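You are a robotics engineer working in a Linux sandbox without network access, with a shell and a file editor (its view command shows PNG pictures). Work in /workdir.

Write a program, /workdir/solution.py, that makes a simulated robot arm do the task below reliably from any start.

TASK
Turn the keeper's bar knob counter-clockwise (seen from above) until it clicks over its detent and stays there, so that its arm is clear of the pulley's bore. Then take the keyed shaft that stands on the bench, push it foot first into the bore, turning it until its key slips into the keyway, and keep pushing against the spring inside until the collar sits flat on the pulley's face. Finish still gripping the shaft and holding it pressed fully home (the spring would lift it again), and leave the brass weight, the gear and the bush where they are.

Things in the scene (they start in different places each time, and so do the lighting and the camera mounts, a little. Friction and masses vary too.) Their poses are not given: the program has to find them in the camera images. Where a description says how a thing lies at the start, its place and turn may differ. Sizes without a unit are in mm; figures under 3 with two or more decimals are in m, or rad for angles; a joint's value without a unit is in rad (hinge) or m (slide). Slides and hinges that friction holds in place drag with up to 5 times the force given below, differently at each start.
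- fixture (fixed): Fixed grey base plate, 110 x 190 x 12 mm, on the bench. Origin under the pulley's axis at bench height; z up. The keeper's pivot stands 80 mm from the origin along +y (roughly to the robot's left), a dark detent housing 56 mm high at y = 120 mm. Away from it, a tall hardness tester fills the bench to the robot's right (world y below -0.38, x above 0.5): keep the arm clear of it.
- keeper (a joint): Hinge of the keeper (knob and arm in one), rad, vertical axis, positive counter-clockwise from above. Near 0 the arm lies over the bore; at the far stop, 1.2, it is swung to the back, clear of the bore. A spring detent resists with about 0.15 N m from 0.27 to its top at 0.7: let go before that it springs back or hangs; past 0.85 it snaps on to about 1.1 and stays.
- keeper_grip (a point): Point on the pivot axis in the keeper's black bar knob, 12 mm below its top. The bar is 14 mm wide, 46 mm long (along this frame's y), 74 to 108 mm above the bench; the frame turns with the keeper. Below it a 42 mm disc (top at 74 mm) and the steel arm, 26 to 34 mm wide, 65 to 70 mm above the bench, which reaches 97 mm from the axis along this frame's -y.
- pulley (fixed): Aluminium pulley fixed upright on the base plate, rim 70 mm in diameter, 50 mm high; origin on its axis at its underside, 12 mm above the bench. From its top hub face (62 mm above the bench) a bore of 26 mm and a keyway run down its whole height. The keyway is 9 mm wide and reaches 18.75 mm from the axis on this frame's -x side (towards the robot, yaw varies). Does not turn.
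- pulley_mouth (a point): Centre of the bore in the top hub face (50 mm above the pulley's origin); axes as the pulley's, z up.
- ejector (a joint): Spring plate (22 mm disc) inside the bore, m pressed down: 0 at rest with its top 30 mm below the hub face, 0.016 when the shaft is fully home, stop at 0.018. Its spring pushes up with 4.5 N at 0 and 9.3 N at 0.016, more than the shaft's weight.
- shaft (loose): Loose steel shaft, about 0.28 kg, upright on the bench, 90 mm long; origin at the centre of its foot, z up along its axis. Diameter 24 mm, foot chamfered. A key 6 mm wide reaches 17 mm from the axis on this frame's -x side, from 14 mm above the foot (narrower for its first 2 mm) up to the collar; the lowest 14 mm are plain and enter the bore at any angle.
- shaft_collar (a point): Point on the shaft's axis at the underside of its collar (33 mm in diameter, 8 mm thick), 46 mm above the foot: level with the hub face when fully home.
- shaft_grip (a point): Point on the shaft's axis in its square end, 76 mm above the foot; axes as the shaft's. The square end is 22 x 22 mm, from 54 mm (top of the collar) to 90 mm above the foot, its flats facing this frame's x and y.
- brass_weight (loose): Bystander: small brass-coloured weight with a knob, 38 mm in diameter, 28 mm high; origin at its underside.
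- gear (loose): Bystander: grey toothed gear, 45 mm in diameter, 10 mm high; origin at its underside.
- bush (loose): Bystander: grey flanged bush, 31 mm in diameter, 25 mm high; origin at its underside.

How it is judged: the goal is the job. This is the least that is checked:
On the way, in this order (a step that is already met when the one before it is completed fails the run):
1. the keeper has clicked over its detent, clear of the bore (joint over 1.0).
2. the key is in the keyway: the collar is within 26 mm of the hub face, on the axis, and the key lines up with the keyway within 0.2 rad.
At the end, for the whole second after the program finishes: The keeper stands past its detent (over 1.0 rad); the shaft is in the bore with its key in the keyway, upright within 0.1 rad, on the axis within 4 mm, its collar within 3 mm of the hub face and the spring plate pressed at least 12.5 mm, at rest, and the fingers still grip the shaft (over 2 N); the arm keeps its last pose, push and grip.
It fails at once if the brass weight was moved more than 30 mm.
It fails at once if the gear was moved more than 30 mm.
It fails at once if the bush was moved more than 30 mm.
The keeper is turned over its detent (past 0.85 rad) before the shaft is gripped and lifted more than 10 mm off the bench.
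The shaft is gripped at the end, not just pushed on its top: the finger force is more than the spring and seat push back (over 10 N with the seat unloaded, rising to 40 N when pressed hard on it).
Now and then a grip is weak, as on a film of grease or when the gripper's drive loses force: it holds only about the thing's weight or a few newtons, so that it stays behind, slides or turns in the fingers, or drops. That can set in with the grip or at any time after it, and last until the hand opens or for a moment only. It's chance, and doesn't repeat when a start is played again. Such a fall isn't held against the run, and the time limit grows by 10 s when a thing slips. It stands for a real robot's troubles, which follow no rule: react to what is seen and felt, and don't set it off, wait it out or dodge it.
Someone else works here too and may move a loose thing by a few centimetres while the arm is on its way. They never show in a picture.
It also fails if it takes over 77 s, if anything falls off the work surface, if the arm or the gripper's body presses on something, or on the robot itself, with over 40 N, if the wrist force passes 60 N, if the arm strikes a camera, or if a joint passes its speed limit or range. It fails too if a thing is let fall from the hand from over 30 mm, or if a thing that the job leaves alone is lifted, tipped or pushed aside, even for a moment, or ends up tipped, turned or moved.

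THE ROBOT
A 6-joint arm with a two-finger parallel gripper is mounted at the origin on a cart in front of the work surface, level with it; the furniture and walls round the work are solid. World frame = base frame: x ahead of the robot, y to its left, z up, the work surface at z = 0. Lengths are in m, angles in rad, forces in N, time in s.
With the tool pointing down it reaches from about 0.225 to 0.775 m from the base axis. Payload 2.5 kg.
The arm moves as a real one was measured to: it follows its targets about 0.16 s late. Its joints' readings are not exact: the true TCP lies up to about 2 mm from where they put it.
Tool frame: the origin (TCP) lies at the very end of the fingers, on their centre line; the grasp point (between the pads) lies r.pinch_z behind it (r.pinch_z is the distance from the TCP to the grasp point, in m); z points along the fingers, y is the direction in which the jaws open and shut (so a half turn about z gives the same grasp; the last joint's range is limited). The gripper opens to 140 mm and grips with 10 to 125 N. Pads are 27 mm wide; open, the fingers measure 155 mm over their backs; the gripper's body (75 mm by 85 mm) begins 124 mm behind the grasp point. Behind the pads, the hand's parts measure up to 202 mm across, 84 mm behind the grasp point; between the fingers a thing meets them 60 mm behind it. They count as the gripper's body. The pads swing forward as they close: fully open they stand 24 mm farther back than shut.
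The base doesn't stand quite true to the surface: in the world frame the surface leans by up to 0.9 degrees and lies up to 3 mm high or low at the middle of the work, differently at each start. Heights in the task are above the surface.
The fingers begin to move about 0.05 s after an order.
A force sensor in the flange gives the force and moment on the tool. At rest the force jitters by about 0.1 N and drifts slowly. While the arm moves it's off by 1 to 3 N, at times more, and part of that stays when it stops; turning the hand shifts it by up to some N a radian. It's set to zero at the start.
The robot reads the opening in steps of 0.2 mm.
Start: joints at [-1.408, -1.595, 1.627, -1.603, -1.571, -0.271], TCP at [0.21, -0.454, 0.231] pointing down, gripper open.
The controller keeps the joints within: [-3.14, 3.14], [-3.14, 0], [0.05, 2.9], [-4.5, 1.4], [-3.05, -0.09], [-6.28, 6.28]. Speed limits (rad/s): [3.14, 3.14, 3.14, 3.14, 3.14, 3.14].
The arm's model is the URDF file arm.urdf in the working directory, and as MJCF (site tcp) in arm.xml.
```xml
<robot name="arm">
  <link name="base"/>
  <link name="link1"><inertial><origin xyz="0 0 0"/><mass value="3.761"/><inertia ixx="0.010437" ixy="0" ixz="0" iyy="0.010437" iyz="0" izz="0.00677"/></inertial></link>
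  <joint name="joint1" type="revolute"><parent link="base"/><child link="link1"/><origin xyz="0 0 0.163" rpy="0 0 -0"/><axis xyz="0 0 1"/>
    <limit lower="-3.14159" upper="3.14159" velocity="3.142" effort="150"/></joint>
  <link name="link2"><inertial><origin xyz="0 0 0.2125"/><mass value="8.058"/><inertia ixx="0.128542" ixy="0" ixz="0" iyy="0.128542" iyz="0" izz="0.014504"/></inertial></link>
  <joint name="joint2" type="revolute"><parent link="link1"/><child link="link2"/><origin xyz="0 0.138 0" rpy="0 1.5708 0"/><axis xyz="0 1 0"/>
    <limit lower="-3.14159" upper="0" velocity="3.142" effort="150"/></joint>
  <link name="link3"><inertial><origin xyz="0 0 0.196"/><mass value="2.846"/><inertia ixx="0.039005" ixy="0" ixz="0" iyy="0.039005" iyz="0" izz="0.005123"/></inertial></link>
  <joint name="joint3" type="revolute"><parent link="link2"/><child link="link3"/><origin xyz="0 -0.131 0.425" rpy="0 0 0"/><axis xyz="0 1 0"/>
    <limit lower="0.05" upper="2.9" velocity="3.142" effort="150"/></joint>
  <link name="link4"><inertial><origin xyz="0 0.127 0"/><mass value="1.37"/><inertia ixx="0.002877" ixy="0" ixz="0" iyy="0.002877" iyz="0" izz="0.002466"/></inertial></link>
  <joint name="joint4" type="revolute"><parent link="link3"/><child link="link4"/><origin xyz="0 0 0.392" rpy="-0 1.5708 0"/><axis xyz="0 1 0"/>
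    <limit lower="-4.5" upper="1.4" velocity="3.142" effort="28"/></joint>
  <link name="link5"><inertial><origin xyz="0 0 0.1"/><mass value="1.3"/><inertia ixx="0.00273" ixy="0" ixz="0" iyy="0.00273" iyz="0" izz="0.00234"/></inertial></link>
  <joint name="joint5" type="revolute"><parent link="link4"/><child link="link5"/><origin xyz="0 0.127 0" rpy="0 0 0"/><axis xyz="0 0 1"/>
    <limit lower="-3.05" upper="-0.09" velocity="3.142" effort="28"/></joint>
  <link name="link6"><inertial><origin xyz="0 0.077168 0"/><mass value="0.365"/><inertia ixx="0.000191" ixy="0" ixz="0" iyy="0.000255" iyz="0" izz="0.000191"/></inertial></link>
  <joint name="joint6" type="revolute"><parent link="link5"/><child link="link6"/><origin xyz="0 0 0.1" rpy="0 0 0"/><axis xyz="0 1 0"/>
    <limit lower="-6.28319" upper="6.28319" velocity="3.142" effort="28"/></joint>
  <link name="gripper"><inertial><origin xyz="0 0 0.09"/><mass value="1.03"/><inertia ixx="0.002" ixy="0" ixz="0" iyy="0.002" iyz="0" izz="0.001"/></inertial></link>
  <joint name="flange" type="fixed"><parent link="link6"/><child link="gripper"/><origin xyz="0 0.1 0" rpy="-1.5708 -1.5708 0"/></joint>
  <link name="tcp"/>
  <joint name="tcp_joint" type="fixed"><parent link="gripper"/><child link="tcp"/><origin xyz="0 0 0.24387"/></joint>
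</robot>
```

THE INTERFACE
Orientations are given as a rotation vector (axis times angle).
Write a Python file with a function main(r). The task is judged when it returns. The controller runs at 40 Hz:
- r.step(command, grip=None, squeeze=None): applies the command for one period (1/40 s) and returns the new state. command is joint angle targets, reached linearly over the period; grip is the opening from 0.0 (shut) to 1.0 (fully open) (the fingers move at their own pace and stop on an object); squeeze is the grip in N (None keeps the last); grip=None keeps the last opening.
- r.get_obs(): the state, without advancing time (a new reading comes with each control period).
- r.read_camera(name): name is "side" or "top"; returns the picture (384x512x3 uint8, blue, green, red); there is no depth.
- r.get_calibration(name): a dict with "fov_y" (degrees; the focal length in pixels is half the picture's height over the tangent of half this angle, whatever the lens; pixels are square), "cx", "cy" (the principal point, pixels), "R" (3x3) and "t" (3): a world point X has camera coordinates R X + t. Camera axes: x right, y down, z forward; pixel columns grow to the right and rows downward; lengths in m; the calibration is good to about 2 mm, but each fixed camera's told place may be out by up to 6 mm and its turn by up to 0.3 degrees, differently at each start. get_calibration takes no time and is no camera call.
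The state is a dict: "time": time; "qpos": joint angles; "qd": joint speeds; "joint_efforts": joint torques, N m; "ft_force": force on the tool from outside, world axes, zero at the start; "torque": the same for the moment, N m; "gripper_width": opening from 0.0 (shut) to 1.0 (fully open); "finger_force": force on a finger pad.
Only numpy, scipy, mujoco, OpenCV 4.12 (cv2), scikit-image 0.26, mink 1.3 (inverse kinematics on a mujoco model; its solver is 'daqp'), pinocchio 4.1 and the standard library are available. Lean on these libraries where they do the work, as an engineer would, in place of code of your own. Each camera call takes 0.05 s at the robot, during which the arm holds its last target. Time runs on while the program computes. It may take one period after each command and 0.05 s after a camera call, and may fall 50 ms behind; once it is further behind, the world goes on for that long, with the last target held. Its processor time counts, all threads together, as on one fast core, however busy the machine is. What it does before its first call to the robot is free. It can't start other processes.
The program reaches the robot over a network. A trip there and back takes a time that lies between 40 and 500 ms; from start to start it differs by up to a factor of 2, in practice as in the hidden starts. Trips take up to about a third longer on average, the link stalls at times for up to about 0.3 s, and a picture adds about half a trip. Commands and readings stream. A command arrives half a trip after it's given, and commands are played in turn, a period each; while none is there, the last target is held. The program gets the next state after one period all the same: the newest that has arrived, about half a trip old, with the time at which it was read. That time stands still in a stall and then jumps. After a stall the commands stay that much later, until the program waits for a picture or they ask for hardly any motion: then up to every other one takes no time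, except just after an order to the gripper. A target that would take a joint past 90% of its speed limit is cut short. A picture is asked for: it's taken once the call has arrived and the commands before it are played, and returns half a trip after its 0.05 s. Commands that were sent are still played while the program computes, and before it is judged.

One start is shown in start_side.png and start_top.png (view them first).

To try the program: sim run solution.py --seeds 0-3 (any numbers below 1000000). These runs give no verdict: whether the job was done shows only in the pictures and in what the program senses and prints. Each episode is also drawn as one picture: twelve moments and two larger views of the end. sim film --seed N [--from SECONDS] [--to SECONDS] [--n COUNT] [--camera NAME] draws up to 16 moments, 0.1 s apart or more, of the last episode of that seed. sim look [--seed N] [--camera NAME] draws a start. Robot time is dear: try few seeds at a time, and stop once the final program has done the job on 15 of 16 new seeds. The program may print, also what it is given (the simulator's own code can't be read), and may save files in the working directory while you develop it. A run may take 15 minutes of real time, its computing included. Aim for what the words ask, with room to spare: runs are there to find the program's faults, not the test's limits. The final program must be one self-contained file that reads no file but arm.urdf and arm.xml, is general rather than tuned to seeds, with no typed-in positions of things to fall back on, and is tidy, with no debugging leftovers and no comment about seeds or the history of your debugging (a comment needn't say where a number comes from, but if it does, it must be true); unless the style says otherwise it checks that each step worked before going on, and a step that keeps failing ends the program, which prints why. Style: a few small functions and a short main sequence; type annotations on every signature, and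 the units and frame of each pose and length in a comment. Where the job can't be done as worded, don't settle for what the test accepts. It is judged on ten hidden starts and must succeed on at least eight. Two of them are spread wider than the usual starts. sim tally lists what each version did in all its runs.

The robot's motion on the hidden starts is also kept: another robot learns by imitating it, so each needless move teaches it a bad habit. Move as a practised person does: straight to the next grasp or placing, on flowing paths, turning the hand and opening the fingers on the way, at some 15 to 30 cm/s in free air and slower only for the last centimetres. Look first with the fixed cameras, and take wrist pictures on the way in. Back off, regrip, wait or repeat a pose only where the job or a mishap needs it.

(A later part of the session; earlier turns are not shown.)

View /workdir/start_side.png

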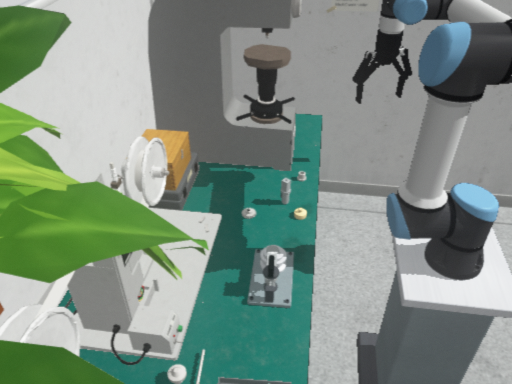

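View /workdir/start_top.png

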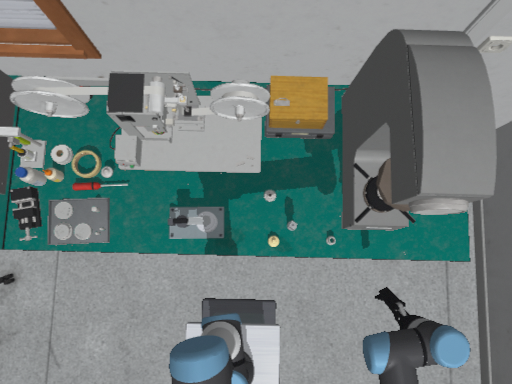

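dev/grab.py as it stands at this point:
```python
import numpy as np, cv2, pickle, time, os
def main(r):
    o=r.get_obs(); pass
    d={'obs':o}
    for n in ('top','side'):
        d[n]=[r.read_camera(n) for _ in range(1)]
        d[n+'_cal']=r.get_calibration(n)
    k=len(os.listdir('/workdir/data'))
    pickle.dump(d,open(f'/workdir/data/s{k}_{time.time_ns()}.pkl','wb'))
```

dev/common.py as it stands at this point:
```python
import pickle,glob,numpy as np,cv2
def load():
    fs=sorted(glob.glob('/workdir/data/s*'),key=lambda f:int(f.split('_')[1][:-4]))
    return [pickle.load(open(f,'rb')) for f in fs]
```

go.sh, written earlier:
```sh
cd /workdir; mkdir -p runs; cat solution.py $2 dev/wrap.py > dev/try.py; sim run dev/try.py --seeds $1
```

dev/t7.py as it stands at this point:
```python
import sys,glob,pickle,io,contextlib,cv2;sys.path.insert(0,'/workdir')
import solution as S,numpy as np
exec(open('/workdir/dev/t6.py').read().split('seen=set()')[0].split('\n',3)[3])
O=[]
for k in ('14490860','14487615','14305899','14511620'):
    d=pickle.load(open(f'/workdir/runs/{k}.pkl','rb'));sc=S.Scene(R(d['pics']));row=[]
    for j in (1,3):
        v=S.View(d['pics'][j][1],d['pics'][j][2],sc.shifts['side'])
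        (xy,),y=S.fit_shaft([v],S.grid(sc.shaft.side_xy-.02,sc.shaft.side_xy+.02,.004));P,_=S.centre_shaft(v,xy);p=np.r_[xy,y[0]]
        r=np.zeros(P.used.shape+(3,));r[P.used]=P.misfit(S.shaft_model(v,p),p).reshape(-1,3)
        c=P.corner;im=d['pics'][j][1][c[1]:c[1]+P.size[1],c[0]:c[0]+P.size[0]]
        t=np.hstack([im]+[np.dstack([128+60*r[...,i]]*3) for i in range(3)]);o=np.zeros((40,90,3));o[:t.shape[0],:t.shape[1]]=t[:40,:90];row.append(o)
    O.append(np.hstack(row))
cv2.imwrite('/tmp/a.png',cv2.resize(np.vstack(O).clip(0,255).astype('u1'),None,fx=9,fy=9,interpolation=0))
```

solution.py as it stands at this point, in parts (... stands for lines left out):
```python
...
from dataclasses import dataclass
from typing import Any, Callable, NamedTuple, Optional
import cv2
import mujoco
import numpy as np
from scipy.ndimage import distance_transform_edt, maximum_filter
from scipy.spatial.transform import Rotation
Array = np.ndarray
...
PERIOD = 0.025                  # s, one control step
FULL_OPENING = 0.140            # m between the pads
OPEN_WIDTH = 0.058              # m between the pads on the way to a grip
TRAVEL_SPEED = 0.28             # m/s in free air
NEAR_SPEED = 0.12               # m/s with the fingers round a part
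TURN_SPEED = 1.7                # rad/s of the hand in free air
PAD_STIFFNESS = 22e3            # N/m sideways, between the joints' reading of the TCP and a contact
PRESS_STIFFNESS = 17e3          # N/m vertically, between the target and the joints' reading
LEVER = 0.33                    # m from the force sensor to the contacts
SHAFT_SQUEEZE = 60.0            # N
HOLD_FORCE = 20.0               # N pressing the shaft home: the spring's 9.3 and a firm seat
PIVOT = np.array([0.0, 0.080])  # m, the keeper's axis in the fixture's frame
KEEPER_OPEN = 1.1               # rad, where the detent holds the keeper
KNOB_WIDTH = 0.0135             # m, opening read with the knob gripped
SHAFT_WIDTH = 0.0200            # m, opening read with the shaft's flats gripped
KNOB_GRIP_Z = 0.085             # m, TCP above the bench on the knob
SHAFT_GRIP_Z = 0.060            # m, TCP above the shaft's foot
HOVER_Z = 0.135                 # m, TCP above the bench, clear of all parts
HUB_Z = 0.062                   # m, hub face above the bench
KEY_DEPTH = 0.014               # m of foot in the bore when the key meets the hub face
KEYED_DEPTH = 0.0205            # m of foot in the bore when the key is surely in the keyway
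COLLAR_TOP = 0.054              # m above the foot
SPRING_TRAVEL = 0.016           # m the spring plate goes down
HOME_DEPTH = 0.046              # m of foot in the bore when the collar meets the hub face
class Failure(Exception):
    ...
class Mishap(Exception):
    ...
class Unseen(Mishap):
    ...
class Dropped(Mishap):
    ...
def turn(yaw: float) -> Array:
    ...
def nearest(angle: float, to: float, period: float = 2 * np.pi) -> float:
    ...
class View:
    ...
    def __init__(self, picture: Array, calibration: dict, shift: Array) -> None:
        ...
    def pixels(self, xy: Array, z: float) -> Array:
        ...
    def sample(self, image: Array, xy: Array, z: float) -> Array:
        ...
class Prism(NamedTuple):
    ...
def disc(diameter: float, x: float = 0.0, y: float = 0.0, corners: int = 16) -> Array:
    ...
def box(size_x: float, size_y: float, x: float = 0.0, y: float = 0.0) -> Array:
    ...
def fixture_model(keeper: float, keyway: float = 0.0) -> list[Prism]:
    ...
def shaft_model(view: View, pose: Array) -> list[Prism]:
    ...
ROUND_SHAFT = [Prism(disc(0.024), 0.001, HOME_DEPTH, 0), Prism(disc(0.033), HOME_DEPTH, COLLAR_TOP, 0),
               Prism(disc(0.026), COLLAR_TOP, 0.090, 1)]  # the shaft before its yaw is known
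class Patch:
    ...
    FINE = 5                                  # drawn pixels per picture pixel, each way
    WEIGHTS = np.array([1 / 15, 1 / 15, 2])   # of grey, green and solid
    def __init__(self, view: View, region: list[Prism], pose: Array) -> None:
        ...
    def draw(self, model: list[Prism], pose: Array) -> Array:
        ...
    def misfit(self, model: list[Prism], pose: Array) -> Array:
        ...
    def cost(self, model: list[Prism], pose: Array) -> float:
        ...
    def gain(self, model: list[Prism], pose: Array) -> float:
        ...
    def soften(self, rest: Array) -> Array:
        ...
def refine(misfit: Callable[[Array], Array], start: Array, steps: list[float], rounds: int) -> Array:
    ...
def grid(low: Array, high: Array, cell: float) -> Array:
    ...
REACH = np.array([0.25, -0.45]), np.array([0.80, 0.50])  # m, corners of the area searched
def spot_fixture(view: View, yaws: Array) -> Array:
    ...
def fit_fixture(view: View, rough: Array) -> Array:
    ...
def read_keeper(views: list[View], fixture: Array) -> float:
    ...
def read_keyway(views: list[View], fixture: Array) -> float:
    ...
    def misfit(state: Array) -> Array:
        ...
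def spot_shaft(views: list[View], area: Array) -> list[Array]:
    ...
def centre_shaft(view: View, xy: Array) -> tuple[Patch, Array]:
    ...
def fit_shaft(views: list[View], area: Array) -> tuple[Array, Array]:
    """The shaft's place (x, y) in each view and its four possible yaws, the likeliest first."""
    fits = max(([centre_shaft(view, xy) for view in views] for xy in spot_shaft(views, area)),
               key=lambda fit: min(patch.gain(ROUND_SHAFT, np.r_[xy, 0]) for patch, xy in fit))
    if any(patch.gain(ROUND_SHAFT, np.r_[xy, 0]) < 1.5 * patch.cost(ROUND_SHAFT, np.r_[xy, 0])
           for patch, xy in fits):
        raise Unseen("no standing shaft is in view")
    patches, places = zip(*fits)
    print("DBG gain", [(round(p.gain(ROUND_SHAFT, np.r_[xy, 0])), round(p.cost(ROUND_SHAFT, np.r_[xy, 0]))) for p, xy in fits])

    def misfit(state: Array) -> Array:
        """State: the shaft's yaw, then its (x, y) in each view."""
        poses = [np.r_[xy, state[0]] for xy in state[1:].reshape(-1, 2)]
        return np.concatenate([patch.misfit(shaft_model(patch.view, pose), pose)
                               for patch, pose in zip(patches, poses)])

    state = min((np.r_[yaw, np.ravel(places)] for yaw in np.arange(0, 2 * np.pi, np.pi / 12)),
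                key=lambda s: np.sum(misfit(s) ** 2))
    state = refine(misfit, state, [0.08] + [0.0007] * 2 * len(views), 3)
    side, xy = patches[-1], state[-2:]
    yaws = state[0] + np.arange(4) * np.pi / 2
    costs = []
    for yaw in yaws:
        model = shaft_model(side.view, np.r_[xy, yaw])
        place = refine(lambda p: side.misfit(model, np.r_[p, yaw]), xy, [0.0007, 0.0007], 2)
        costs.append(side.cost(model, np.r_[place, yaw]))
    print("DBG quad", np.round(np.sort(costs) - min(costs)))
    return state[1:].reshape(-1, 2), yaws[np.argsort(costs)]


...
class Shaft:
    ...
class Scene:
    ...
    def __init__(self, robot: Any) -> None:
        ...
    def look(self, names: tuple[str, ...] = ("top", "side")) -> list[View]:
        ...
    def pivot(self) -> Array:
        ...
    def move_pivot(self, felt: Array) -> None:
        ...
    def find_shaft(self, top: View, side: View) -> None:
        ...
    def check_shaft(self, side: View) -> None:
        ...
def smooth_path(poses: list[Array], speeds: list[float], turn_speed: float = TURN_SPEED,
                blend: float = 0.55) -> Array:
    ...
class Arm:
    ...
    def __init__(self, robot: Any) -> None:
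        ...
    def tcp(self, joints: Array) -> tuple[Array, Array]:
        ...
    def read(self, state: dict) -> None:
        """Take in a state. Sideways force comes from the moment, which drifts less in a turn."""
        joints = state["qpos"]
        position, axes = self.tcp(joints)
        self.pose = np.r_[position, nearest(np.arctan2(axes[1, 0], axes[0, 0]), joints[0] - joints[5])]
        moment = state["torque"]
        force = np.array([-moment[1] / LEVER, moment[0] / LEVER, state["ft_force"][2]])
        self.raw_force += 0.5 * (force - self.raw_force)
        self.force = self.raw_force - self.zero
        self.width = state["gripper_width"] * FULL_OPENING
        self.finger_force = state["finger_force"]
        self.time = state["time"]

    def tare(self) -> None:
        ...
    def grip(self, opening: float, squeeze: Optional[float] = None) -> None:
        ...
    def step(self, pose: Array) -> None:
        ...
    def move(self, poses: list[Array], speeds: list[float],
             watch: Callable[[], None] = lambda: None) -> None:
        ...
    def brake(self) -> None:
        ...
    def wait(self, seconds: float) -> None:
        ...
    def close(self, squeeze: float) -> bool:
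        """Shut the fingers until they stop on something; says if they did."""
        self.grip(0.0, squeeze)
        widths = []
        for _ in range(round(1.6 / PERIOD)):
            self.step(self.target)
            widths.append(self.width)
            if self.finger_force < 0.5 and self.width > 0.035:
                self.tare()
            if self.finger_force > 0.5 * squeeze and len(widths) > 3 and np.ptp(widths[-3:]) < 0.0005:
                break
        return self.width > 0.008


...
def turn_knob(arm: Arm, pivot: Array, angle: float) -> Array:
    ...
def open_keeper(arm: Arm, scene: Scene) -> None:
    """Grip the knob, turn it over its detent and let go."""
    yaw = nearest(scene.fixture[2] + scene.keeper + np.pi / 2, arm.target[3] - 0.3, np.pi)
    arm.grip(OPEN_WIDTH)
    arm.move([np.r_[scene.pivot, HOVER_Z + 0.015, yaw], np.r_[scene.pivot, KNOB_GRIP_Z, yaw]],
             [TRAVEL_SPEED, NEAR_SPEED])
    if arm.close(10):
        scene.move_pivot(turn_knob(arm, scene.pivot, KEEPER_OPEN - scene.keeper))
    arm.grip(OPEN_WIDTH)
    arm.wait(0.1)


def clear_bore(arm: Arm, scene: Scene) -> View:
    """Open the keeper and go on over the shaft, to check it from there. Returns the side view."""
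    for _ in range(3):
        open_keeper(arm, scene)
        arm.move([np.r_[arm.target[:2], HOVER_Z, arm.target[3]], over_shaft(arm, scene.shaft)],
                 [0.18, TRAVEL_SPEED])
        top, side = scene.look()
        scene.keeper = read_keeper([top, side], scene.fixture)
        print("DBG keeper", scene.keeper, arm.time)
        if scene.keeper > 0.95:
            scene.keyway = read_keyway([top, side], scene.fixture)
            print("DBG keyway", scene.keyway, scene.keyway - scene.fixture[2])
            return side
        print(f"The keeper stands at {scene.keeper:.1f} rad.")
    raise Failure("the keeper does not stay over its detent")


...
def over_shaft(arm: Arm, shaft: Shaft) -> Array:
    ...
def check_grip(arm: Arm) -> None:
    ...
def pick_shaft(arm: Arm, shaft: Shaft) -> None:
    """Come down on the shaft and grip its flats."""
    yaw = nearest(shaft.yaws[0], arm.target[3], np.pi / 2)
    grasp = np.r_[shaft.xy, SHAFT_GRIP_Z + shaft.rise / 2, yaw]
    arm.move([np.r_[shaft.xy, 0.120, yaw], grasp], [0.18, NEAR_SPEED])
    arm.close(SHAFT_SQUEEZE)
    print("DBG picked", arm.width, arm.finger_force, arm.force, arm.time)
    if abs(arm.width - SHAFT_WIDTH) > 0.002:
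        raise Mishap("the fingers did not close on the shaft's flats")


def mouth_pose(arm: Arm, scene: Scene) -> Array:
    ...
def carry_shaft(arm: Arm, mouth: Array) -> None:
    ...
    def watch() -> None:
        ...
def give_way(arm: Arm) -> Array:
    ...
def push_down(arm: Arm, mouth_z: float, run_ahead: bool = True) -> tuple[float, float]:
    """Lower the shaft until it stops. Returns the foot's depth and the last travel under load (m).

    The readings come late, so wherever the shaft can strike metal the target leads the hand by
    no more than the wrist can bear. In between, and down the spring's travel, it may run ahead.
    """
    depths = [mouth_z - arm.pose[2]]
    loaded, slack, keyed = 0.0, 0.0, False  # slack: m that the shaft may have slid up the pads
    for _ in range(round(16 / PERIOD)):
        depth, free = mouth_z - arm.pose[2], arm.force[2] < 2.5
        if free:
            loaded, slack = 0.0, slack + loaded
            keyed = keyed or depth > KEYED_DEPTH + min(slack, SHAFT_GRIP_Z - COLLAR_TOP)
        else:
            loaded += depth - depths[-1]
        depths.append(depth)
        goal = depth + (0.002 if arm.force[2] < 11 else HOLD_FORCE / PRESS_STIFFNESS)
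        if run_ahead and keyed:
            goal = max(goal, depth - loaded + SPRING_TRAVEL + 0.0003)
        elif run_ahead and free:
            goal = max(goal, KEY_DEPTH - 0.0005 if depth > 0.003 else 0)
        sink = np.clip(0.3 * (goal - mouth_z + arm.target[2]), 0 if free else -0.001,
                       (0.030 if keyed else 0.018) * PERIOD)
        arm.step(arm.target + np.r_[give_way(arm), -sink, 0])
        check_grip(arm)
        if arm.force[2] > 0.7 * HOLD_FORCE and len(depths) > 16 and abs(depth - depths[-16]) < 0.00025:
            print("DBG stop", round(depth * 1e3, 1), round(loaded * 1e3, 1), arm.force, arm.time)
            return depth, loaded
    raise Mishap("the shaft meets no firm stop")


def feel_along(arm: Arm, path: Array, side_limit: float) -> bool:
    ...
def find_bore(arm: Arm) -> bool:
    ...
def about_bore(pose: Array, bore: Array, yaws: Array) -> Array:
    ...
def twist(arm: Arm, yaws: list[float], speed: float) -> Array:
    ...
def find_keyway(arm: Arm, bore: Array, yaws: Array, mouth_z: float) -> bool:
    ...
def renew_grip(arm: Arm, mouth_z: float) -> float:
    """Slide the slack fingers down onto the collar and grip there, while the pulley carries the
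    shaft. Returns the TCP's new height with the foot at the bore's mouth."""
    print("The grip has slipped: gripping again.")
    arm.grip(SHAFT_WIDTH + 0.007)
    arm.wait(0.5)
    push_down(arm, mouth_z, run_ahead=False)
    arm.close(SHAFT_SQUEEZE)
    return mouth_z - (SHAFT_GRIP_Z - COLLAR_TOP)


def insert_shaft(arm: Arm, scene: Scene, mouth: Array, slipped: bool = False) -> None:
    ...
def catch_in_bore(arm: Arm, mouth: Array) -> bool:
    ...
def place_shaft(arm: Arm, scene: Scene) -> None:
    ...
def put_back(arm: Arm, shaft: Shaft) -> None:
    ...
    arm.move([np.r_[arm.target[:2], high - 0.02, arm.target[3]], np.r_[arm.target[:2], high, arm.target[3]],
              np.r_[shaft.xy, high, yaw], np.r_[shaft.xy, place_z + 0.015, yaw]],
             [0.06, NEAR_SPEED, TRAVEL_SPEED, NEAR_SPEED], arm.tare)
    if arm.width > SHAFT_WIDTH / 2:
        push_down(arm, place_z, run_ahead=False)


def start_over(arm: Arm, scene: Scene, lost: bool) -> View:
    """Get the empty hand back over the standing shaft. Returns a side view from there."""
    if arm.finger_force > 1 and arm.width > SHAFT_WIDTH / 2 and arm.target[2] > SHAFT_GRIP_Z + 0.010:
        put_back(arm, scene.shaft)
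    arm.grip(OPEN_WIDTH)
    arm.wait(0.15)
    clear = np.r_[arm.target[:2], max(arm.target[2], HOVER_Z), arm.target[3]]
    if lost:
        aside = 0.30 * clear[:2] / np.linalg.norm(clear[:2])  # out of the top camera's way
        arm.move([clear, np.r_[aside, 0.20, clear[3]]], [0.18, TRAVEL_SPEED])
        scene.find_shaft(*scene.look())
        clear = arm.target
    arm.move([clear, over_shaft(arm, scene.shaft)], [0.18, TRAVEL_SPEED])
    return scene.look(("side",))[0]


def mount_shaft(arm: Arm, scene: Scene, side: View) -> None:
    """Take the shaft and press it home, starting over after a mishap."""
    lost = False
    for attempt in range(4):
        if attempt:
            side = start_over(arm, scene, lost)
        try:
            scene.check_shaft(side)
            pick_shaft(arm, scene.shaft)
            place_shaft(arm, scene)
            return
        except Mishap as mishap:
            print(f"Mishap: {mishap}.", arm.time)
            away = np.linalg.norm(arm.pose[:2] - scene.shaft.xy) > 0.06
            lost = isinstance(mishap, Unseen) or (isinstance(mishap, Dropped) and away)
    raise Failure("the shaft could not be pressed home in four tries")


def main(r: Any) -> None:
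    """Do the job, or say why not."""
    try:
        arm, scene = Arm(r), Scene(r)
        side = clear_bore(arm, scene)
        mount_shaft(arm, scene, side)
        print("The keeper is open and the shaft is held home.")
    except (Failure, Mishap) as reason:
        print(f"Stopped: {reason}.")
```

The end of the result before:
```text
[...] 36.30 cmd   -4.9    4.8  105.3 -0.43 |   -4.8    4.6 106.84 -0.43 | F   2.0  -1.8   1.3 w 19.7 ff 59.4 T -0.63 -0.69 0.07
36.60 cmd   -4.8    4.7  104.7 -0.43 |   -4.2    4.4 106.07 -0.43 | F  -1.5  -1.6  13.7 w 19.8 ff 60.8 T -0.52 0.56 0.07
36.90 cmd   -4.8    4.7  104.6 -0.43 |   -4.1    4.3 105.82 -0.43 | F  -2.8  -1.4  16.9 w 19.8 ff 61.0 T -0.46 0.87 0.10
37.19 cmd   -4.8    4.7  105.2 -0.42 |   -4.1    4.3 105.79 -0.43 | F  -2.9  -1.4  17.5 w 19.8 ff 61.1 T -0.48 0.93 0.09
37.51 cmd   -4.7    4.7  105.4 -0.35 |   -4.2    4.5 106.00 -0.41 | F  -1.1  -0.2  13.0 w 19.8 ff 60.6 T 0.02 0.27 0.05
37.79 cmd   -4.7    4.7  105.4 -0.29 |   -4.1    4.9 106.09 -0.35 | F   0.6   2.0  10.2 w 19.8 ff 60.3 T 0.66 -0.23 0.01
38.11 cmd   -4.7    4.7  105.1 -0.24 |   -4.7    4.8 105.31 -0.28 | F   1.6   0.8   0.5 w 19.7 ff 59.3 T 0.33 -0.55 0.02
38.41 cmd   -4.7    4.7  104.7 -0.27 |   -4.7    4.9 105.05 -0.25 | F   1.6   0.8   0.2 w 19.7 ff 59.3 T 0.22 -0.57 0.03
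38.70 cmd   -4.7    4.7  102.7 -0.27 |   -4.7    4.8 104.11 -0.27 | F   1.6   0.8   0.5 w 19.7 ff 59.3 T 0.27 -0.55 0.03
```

```bash
cd /workdir; python - <<'E'
import re
s=open('solution.py').read()
def rep(a,b):
    global s
    assert s.count(a)==1,a
    s=s.replace(a,b)
s=re.sub(r'\n *print\("DBG.*','',s)
rep('''            if self.finger_force < 0.5 and self.width > 0.035:
                self.tare()
''','')
rep('''             [TRAVEL_SPEED, NEAR_SPEED])
    if arm.close(10):''','''             [TRAVEL_SPEED, NEAR_SPEED], arm.tare)
    if arm.close(10):''')
rep("< 1.5 * patch.cost","< patch.cost")
rep('''    arm.close(SHAFT_SQUEEZE)
    if abs(''','''    arm.close(SHAFT_SQUEEZE)
    if arm.width > SHAFT_WIDTH + 0.008:  # the fingertips have caught the collar
        arm.grip(OPEN_WIDTH)
        arm.move([grasp + [0, 0, 0.005, 0]], [NEAR_SPEED])
        arm.close(SHAFT_SQUEEZE)
    if abs(''')
rep('''    depths = [mouth_z - arm.pose[2]]
''','''    depth = mouth_z - arm.pose[2]
    reached, reached_at = depth, arm.time
''')
rep('''        depth, free = mouth_z - arm.pose[2], arm.force[2] < 2.5
''','''        before, depth, free = depth, mouth_z - arm.pose[2], arm.force[2] < 2.5
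''')
rep('''            loaded += depth - depths[-1]
        depths.append(depth)
''','''            loaded += depth - before
        if abs(depth - reached) > 0.0003:
            reached, reached_at = depth, arm.time
        if arm.force[2] > 0.75 * HOLD_FORCE and arm.time > reached_at + 0.5:
            return depth, loaded
''')
rep('''        if arm.force[2] > 0.7 * HOLD_FORCE and len(depths) > 16 and abs(depth - depths[-16]) < 0.00025:
            return depth, loaded
''','')
rep('''        if home:
            return
''','''        if home:
            print(f"The shaft is home: {depth * 1000:.1f} mm deep, {loaded * 1000:.1f} mm of that against "
                  f"the spring, pressed with {arm.force[2]:.0f} N, gripped with {arm.finger_force:.0f} N.")
            return
        print(f"The shaft stops {depth * 1000:.0f} mm deep: feeling for the way in.")
''')
rep('''        print("The keeper is open and the shaft is held home.")\n''','')
rep('''        scene.find_shaft(*scene.look())
''','''        top, side = scene.look()
        scene.keyway = read_keyway([top, side], scene.fixture)
        scene.find_shaft(top, side)
''')
a=s.index("def mount_shaft");b=s.index("def main")
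s=s[:a]+'''def mount_shaft(arm: Arm, scene: Scene, side: View) -> None:
    """Take the shaft and press it home, starting over after a mishap."""
    survey = False
    for attempt in range(4):
        if attempt:
            side = start_over(arm, scene, survey)
        try:
            scene.check_shaft(side)
            pick_shaft(arm, scene.shaft)
            place_shaft(arm, scene)
            return
        except Mishap as mishap:
            print(f"Mishap: {mishap}.")
            survey = isinstance(mishap, Unseen) or np.linalg.norm(arm.pose[:2] - scene.shaft.xy) > 0.06
    raise Failure("the shaft could not be pressed home in four tries")


'''+s[b:]
rep('''scene: Scene, lost: bool) -> View:
    """Get the empty hand back over the standing shaft. Returns a side view from there."""''','''scene: Scene, survey: bool) -> View:
    """Get the empty hand back over the standing shaft, if asked by way of a survey with both
    cameras. Returns a side view from there."""''')
rep("    if lost:\n","    if survey:\n")
rep('''        self.time = state["time"]''','''        self.time = state["time"]''')
open('solution.py','w').write(s)
E
cat > dev/f3.py <<'E'

# fault: first insertion is declared failed at 10 mm; second runs with a weak drive
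_is=insert_shaft;_n=[0]
def insert_shaft(arm,scene,m,slipped=False):
    _n[0]+=1
    if _n[0]==1:
        arm.move([m-[0,0,.008,0]],[.01]);raise Mishap('injected')
    arm.grip(0,10);_is(arm,scene,m,slipped)
E
bash dev/go.sh 20-20 dev/f3.py
mkdir -p data_old; mv data/* data_old/; sim run dev/grab.py --seeds 100-129 | tail -1
cat > dev/t8.py <<'E'
import sys;sys.path.insert(0,'/workdir')
from common import *
import solution as S
np.set_printoptions(precision=3,suppress=True,linewidth=200)
class R:
    def __init__(s,d):s.d=d
    def read_camera(s,n):return s.d[n][0]
    def get_calibration(s,n):return s.d[n+'_cal']
O=[]
for d in load():
    sc=S.Scene(R(d));t,v=sc.look();h=sc.shaft
    g=[(P.gain(S.ROUND_SHAFT,np.r_[x,0])/P.cost(S.ROUND_SHAFT,np.r_[x,0])) for P,x in (S.centre_shaft(t,h.xy),S.centre_shaft(v,h.side_xy))]
    print(sc.fixture,round(sc.keeper,2),(sc.shifts['top']-sc.shifts['side'])*1e3,h.xy,(h.side_xy-h.xy)*1e3,np.round(g,1),S.read_keeper([t,v],sc.fixture))
    u,w=v.pixels(h.side_xy,.045).round().astype(int);im=cv2.resize(d['side'][0][w-17:w+17,u-11:u+11],None,fx=8,fy=8,interpolation=cv2.INTER_CUBIC)
    k=-S.turn(h.yaws[0])[:,0];p=(v.pixels(h.side_xy+k*.017,.0)-[u-11,w-17]+.5)*8;c=(v.pixels(h.side_xy,.0)-[u-11,w-17]+.5)*8
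    cv2.arrowedLine(im,tuple(c.astype(int)),tuple(p.astype(int)),(0,0,255),1);O.append(im)
cv2.imwrite('/tmp/a.png',np.vstack([np.hstack(O[i:i+10]) for i in (0,10,20)]))
E
cd dev; OMP_NUM_THREADS=1 OPENBLAS_NUM_THREADS=1 python t8.py
```

View /tmp/a.png

```text
seed 20: ran (38.99 s, 1.64 s of it while the program computed)
  peaks (forces smoothed over 0.04 s; joint_speed as a share of its limit): {'wrist_N': 21.56, 'joint_speed': 0.44}; upsets: ['shaft was moved 26 mm at 2.2 s']
  printed:
    Mishap: injected.
    The shaft is home: 44.0 mm deep, 16.2 mm of that against the spring, pressed with 19 N, gripped with 67 N.
    /workdir/runs/14956771.pkl
seed 20 drawn, picture: /workdir/pics/film_37_20.png
1 run
30 run
[ 0.497  0.11  -0.119] 0.06 [ -5.954 -12.485] [ 0.482 -0.063] [-0.201 -1.232] [6.1 6.5] 0.1
[ 0.559 -0.076  0.057] 0.07 [ 0.974 -0.789] [ 0.472 -0.262] [ 0.101 -2.525] [3.7 6.2] 0.1
[ 0.536  0.086 -0.271] 0.09 [ 4.49  13.354] [ 0.501 -0.201] [ 0.261 -1.337] [4.3 5.5] 0.1
[0.477 0.034 0.216] 0.03 [-3.698 -2.125] [ 0.456 -0.156] [ 0.36  -0.814] [4. 5.] 0.0
[ 0.455  0.123 -0.223] 0.07 [ 1.357 -1.324] [ 0.643 -0.174] [0.402 0.99 ] [3.5 6.7] 0.1
[0.503 0.147 0.   ] 0.01 [ -7.125 -15.883] [ 0.421 -0.128] [ 0.041 -3.404] [5.3 4.5] 0.0
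[ 0.517  0.    -0.031] 0.05 [4.13  3.335] [ 0.567 -0.275] [ 0.522 -1.072] [5.6 5.1] 0.0
[0.59  0.05  0.144] 0.09 [ 3.25  11.959] [ 0.639 -0.186] [ 0.844 -2.549] [3.9 5.9] 0.1
[ 0.535 -0.024 -0.092] 0.07 [4.685 7.692] [ 0.526 -0.198] [-0.319 -0.119] [4.1 1.9] 0.1
[0.524 0.14  0.003] 0.03 [ 13.43  -10.178] [ 0.486 -0.272] [ 0.047 -9.386] [5.4 4.8] 0.0
[ 0.489  0.088 -0.101] 0.02 [ 1.919 19.489] [ 0.554 -0.272] [-0.552 -5.295] [3.1 4.7] 0.0
[ 0.54  -0.063  0.087] 0.19 [ 4.956 -1.689] [ 0.443 -0.294] [ 0.359 -5.506] [4.  7.3] 0.2
[ 0.556  0.063 -0.289] 0.01 [-2.953 -9.901] [ 0.483 -0.134] [-0.484 -3.461] [5.4 5.4] 0.0
[ 0.503 -0.014  0.067] -0.01 [ 3.072 -8.057] [ 0.494 -0.236] [ 0.775 -0.411] [4.4 8.2] 0.0
[0.495 0.092 0.123] 0.02 [ 8.916 12.531] [ 0.564 -0.121] [ 0.193 -4.181] [4.2 5.4] 0.0
[0.548 0.028 0.191] 0.0 [3.081 3.935] [ 0.487 -0.269] [-0.076 -2.376] [3.5 4.7] 0.0
[0.517 0.089 0.268] -0.01 [ 3.52  -7.326] [ 0.561 -0.116] [ 0.487 -2.847] [3.5 4.9] 0.0
[ 0.519  0.06  -0.09 ] 0.03 [0.815 4.303] [ 0.496 -0.255] [-0.566  6.744] [5.5 5.6] 0.0
[ 0.531  0.128 -0.176] 0.03 [ 5.063 -3.015] [ 0.464 -0.136] [0.279 2.258] [4.5 3.9] 0.0
[ 0.543 -0.021 -0.215] 0.07 [-3.93   8.316] [ 0.448 -0.304] [0.131 7.002] [3.4 5.3] 0.1
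[ 0.468 -0.098  0.093] 0.07 [ 3.607 13.451] [ 0.517 -0.302] [ 0.243 -2.67 ] [2.8 4.8] 0.1
[ 0.568 -0.042  0.044] 0.08 [ 8.235 14.521] [ 0.526 -0.261] [-0.015  3.033] [4.7 5.3] 0.1
[ 0.561  0.081 -0.177] 0.1 [ 7.73  -5.483] [ 0.538 -0.2  ] [ 0.201 -5.906] [4.5 3.7] 0.1
[ 0.488  0.005 -0.187] -0.01 [ -4.326 -11.477] [ 0.458 -0.113] [-0.563 -0.846] [7.7 7.2] 0.0
[0.587 0.121 0.147] 0.05 [-17.638   9.608] [ 0.437 -0.086] [ 0.7   -2.009] [5.2 6.6] 0.1
[ 0.459  0.083 -0.196] 0.02 [2.085 2.709] [ 0.506 -0.301] [-0.743  1.786] [2.6 4.8] 0.0
[0.463 0.101 0.288] 0.03 [2.037 2.818] [ 0.608 -0.288] [ 1.311 -9.281] [4.  4.7] 0.0
[0.51  0.016 0.244] 0.06 [-3.373 -6.52 ] [ 0.634 -0.18 ] [ 0.46 -2.57] [5.  5.4] 0.0
[ 0.594 -0.021 -0.06 ] 0.03 [3.424 4.781] [ 0.515 -0.285] [-0.159  4.079] [4.  4.9] 0.0
[0.556 0.14  0.241] 0.05 [-3.065  0.786] [ 0.438 -0.21 ] [-0.746  5.485] [4.  4.8] 0.1
```

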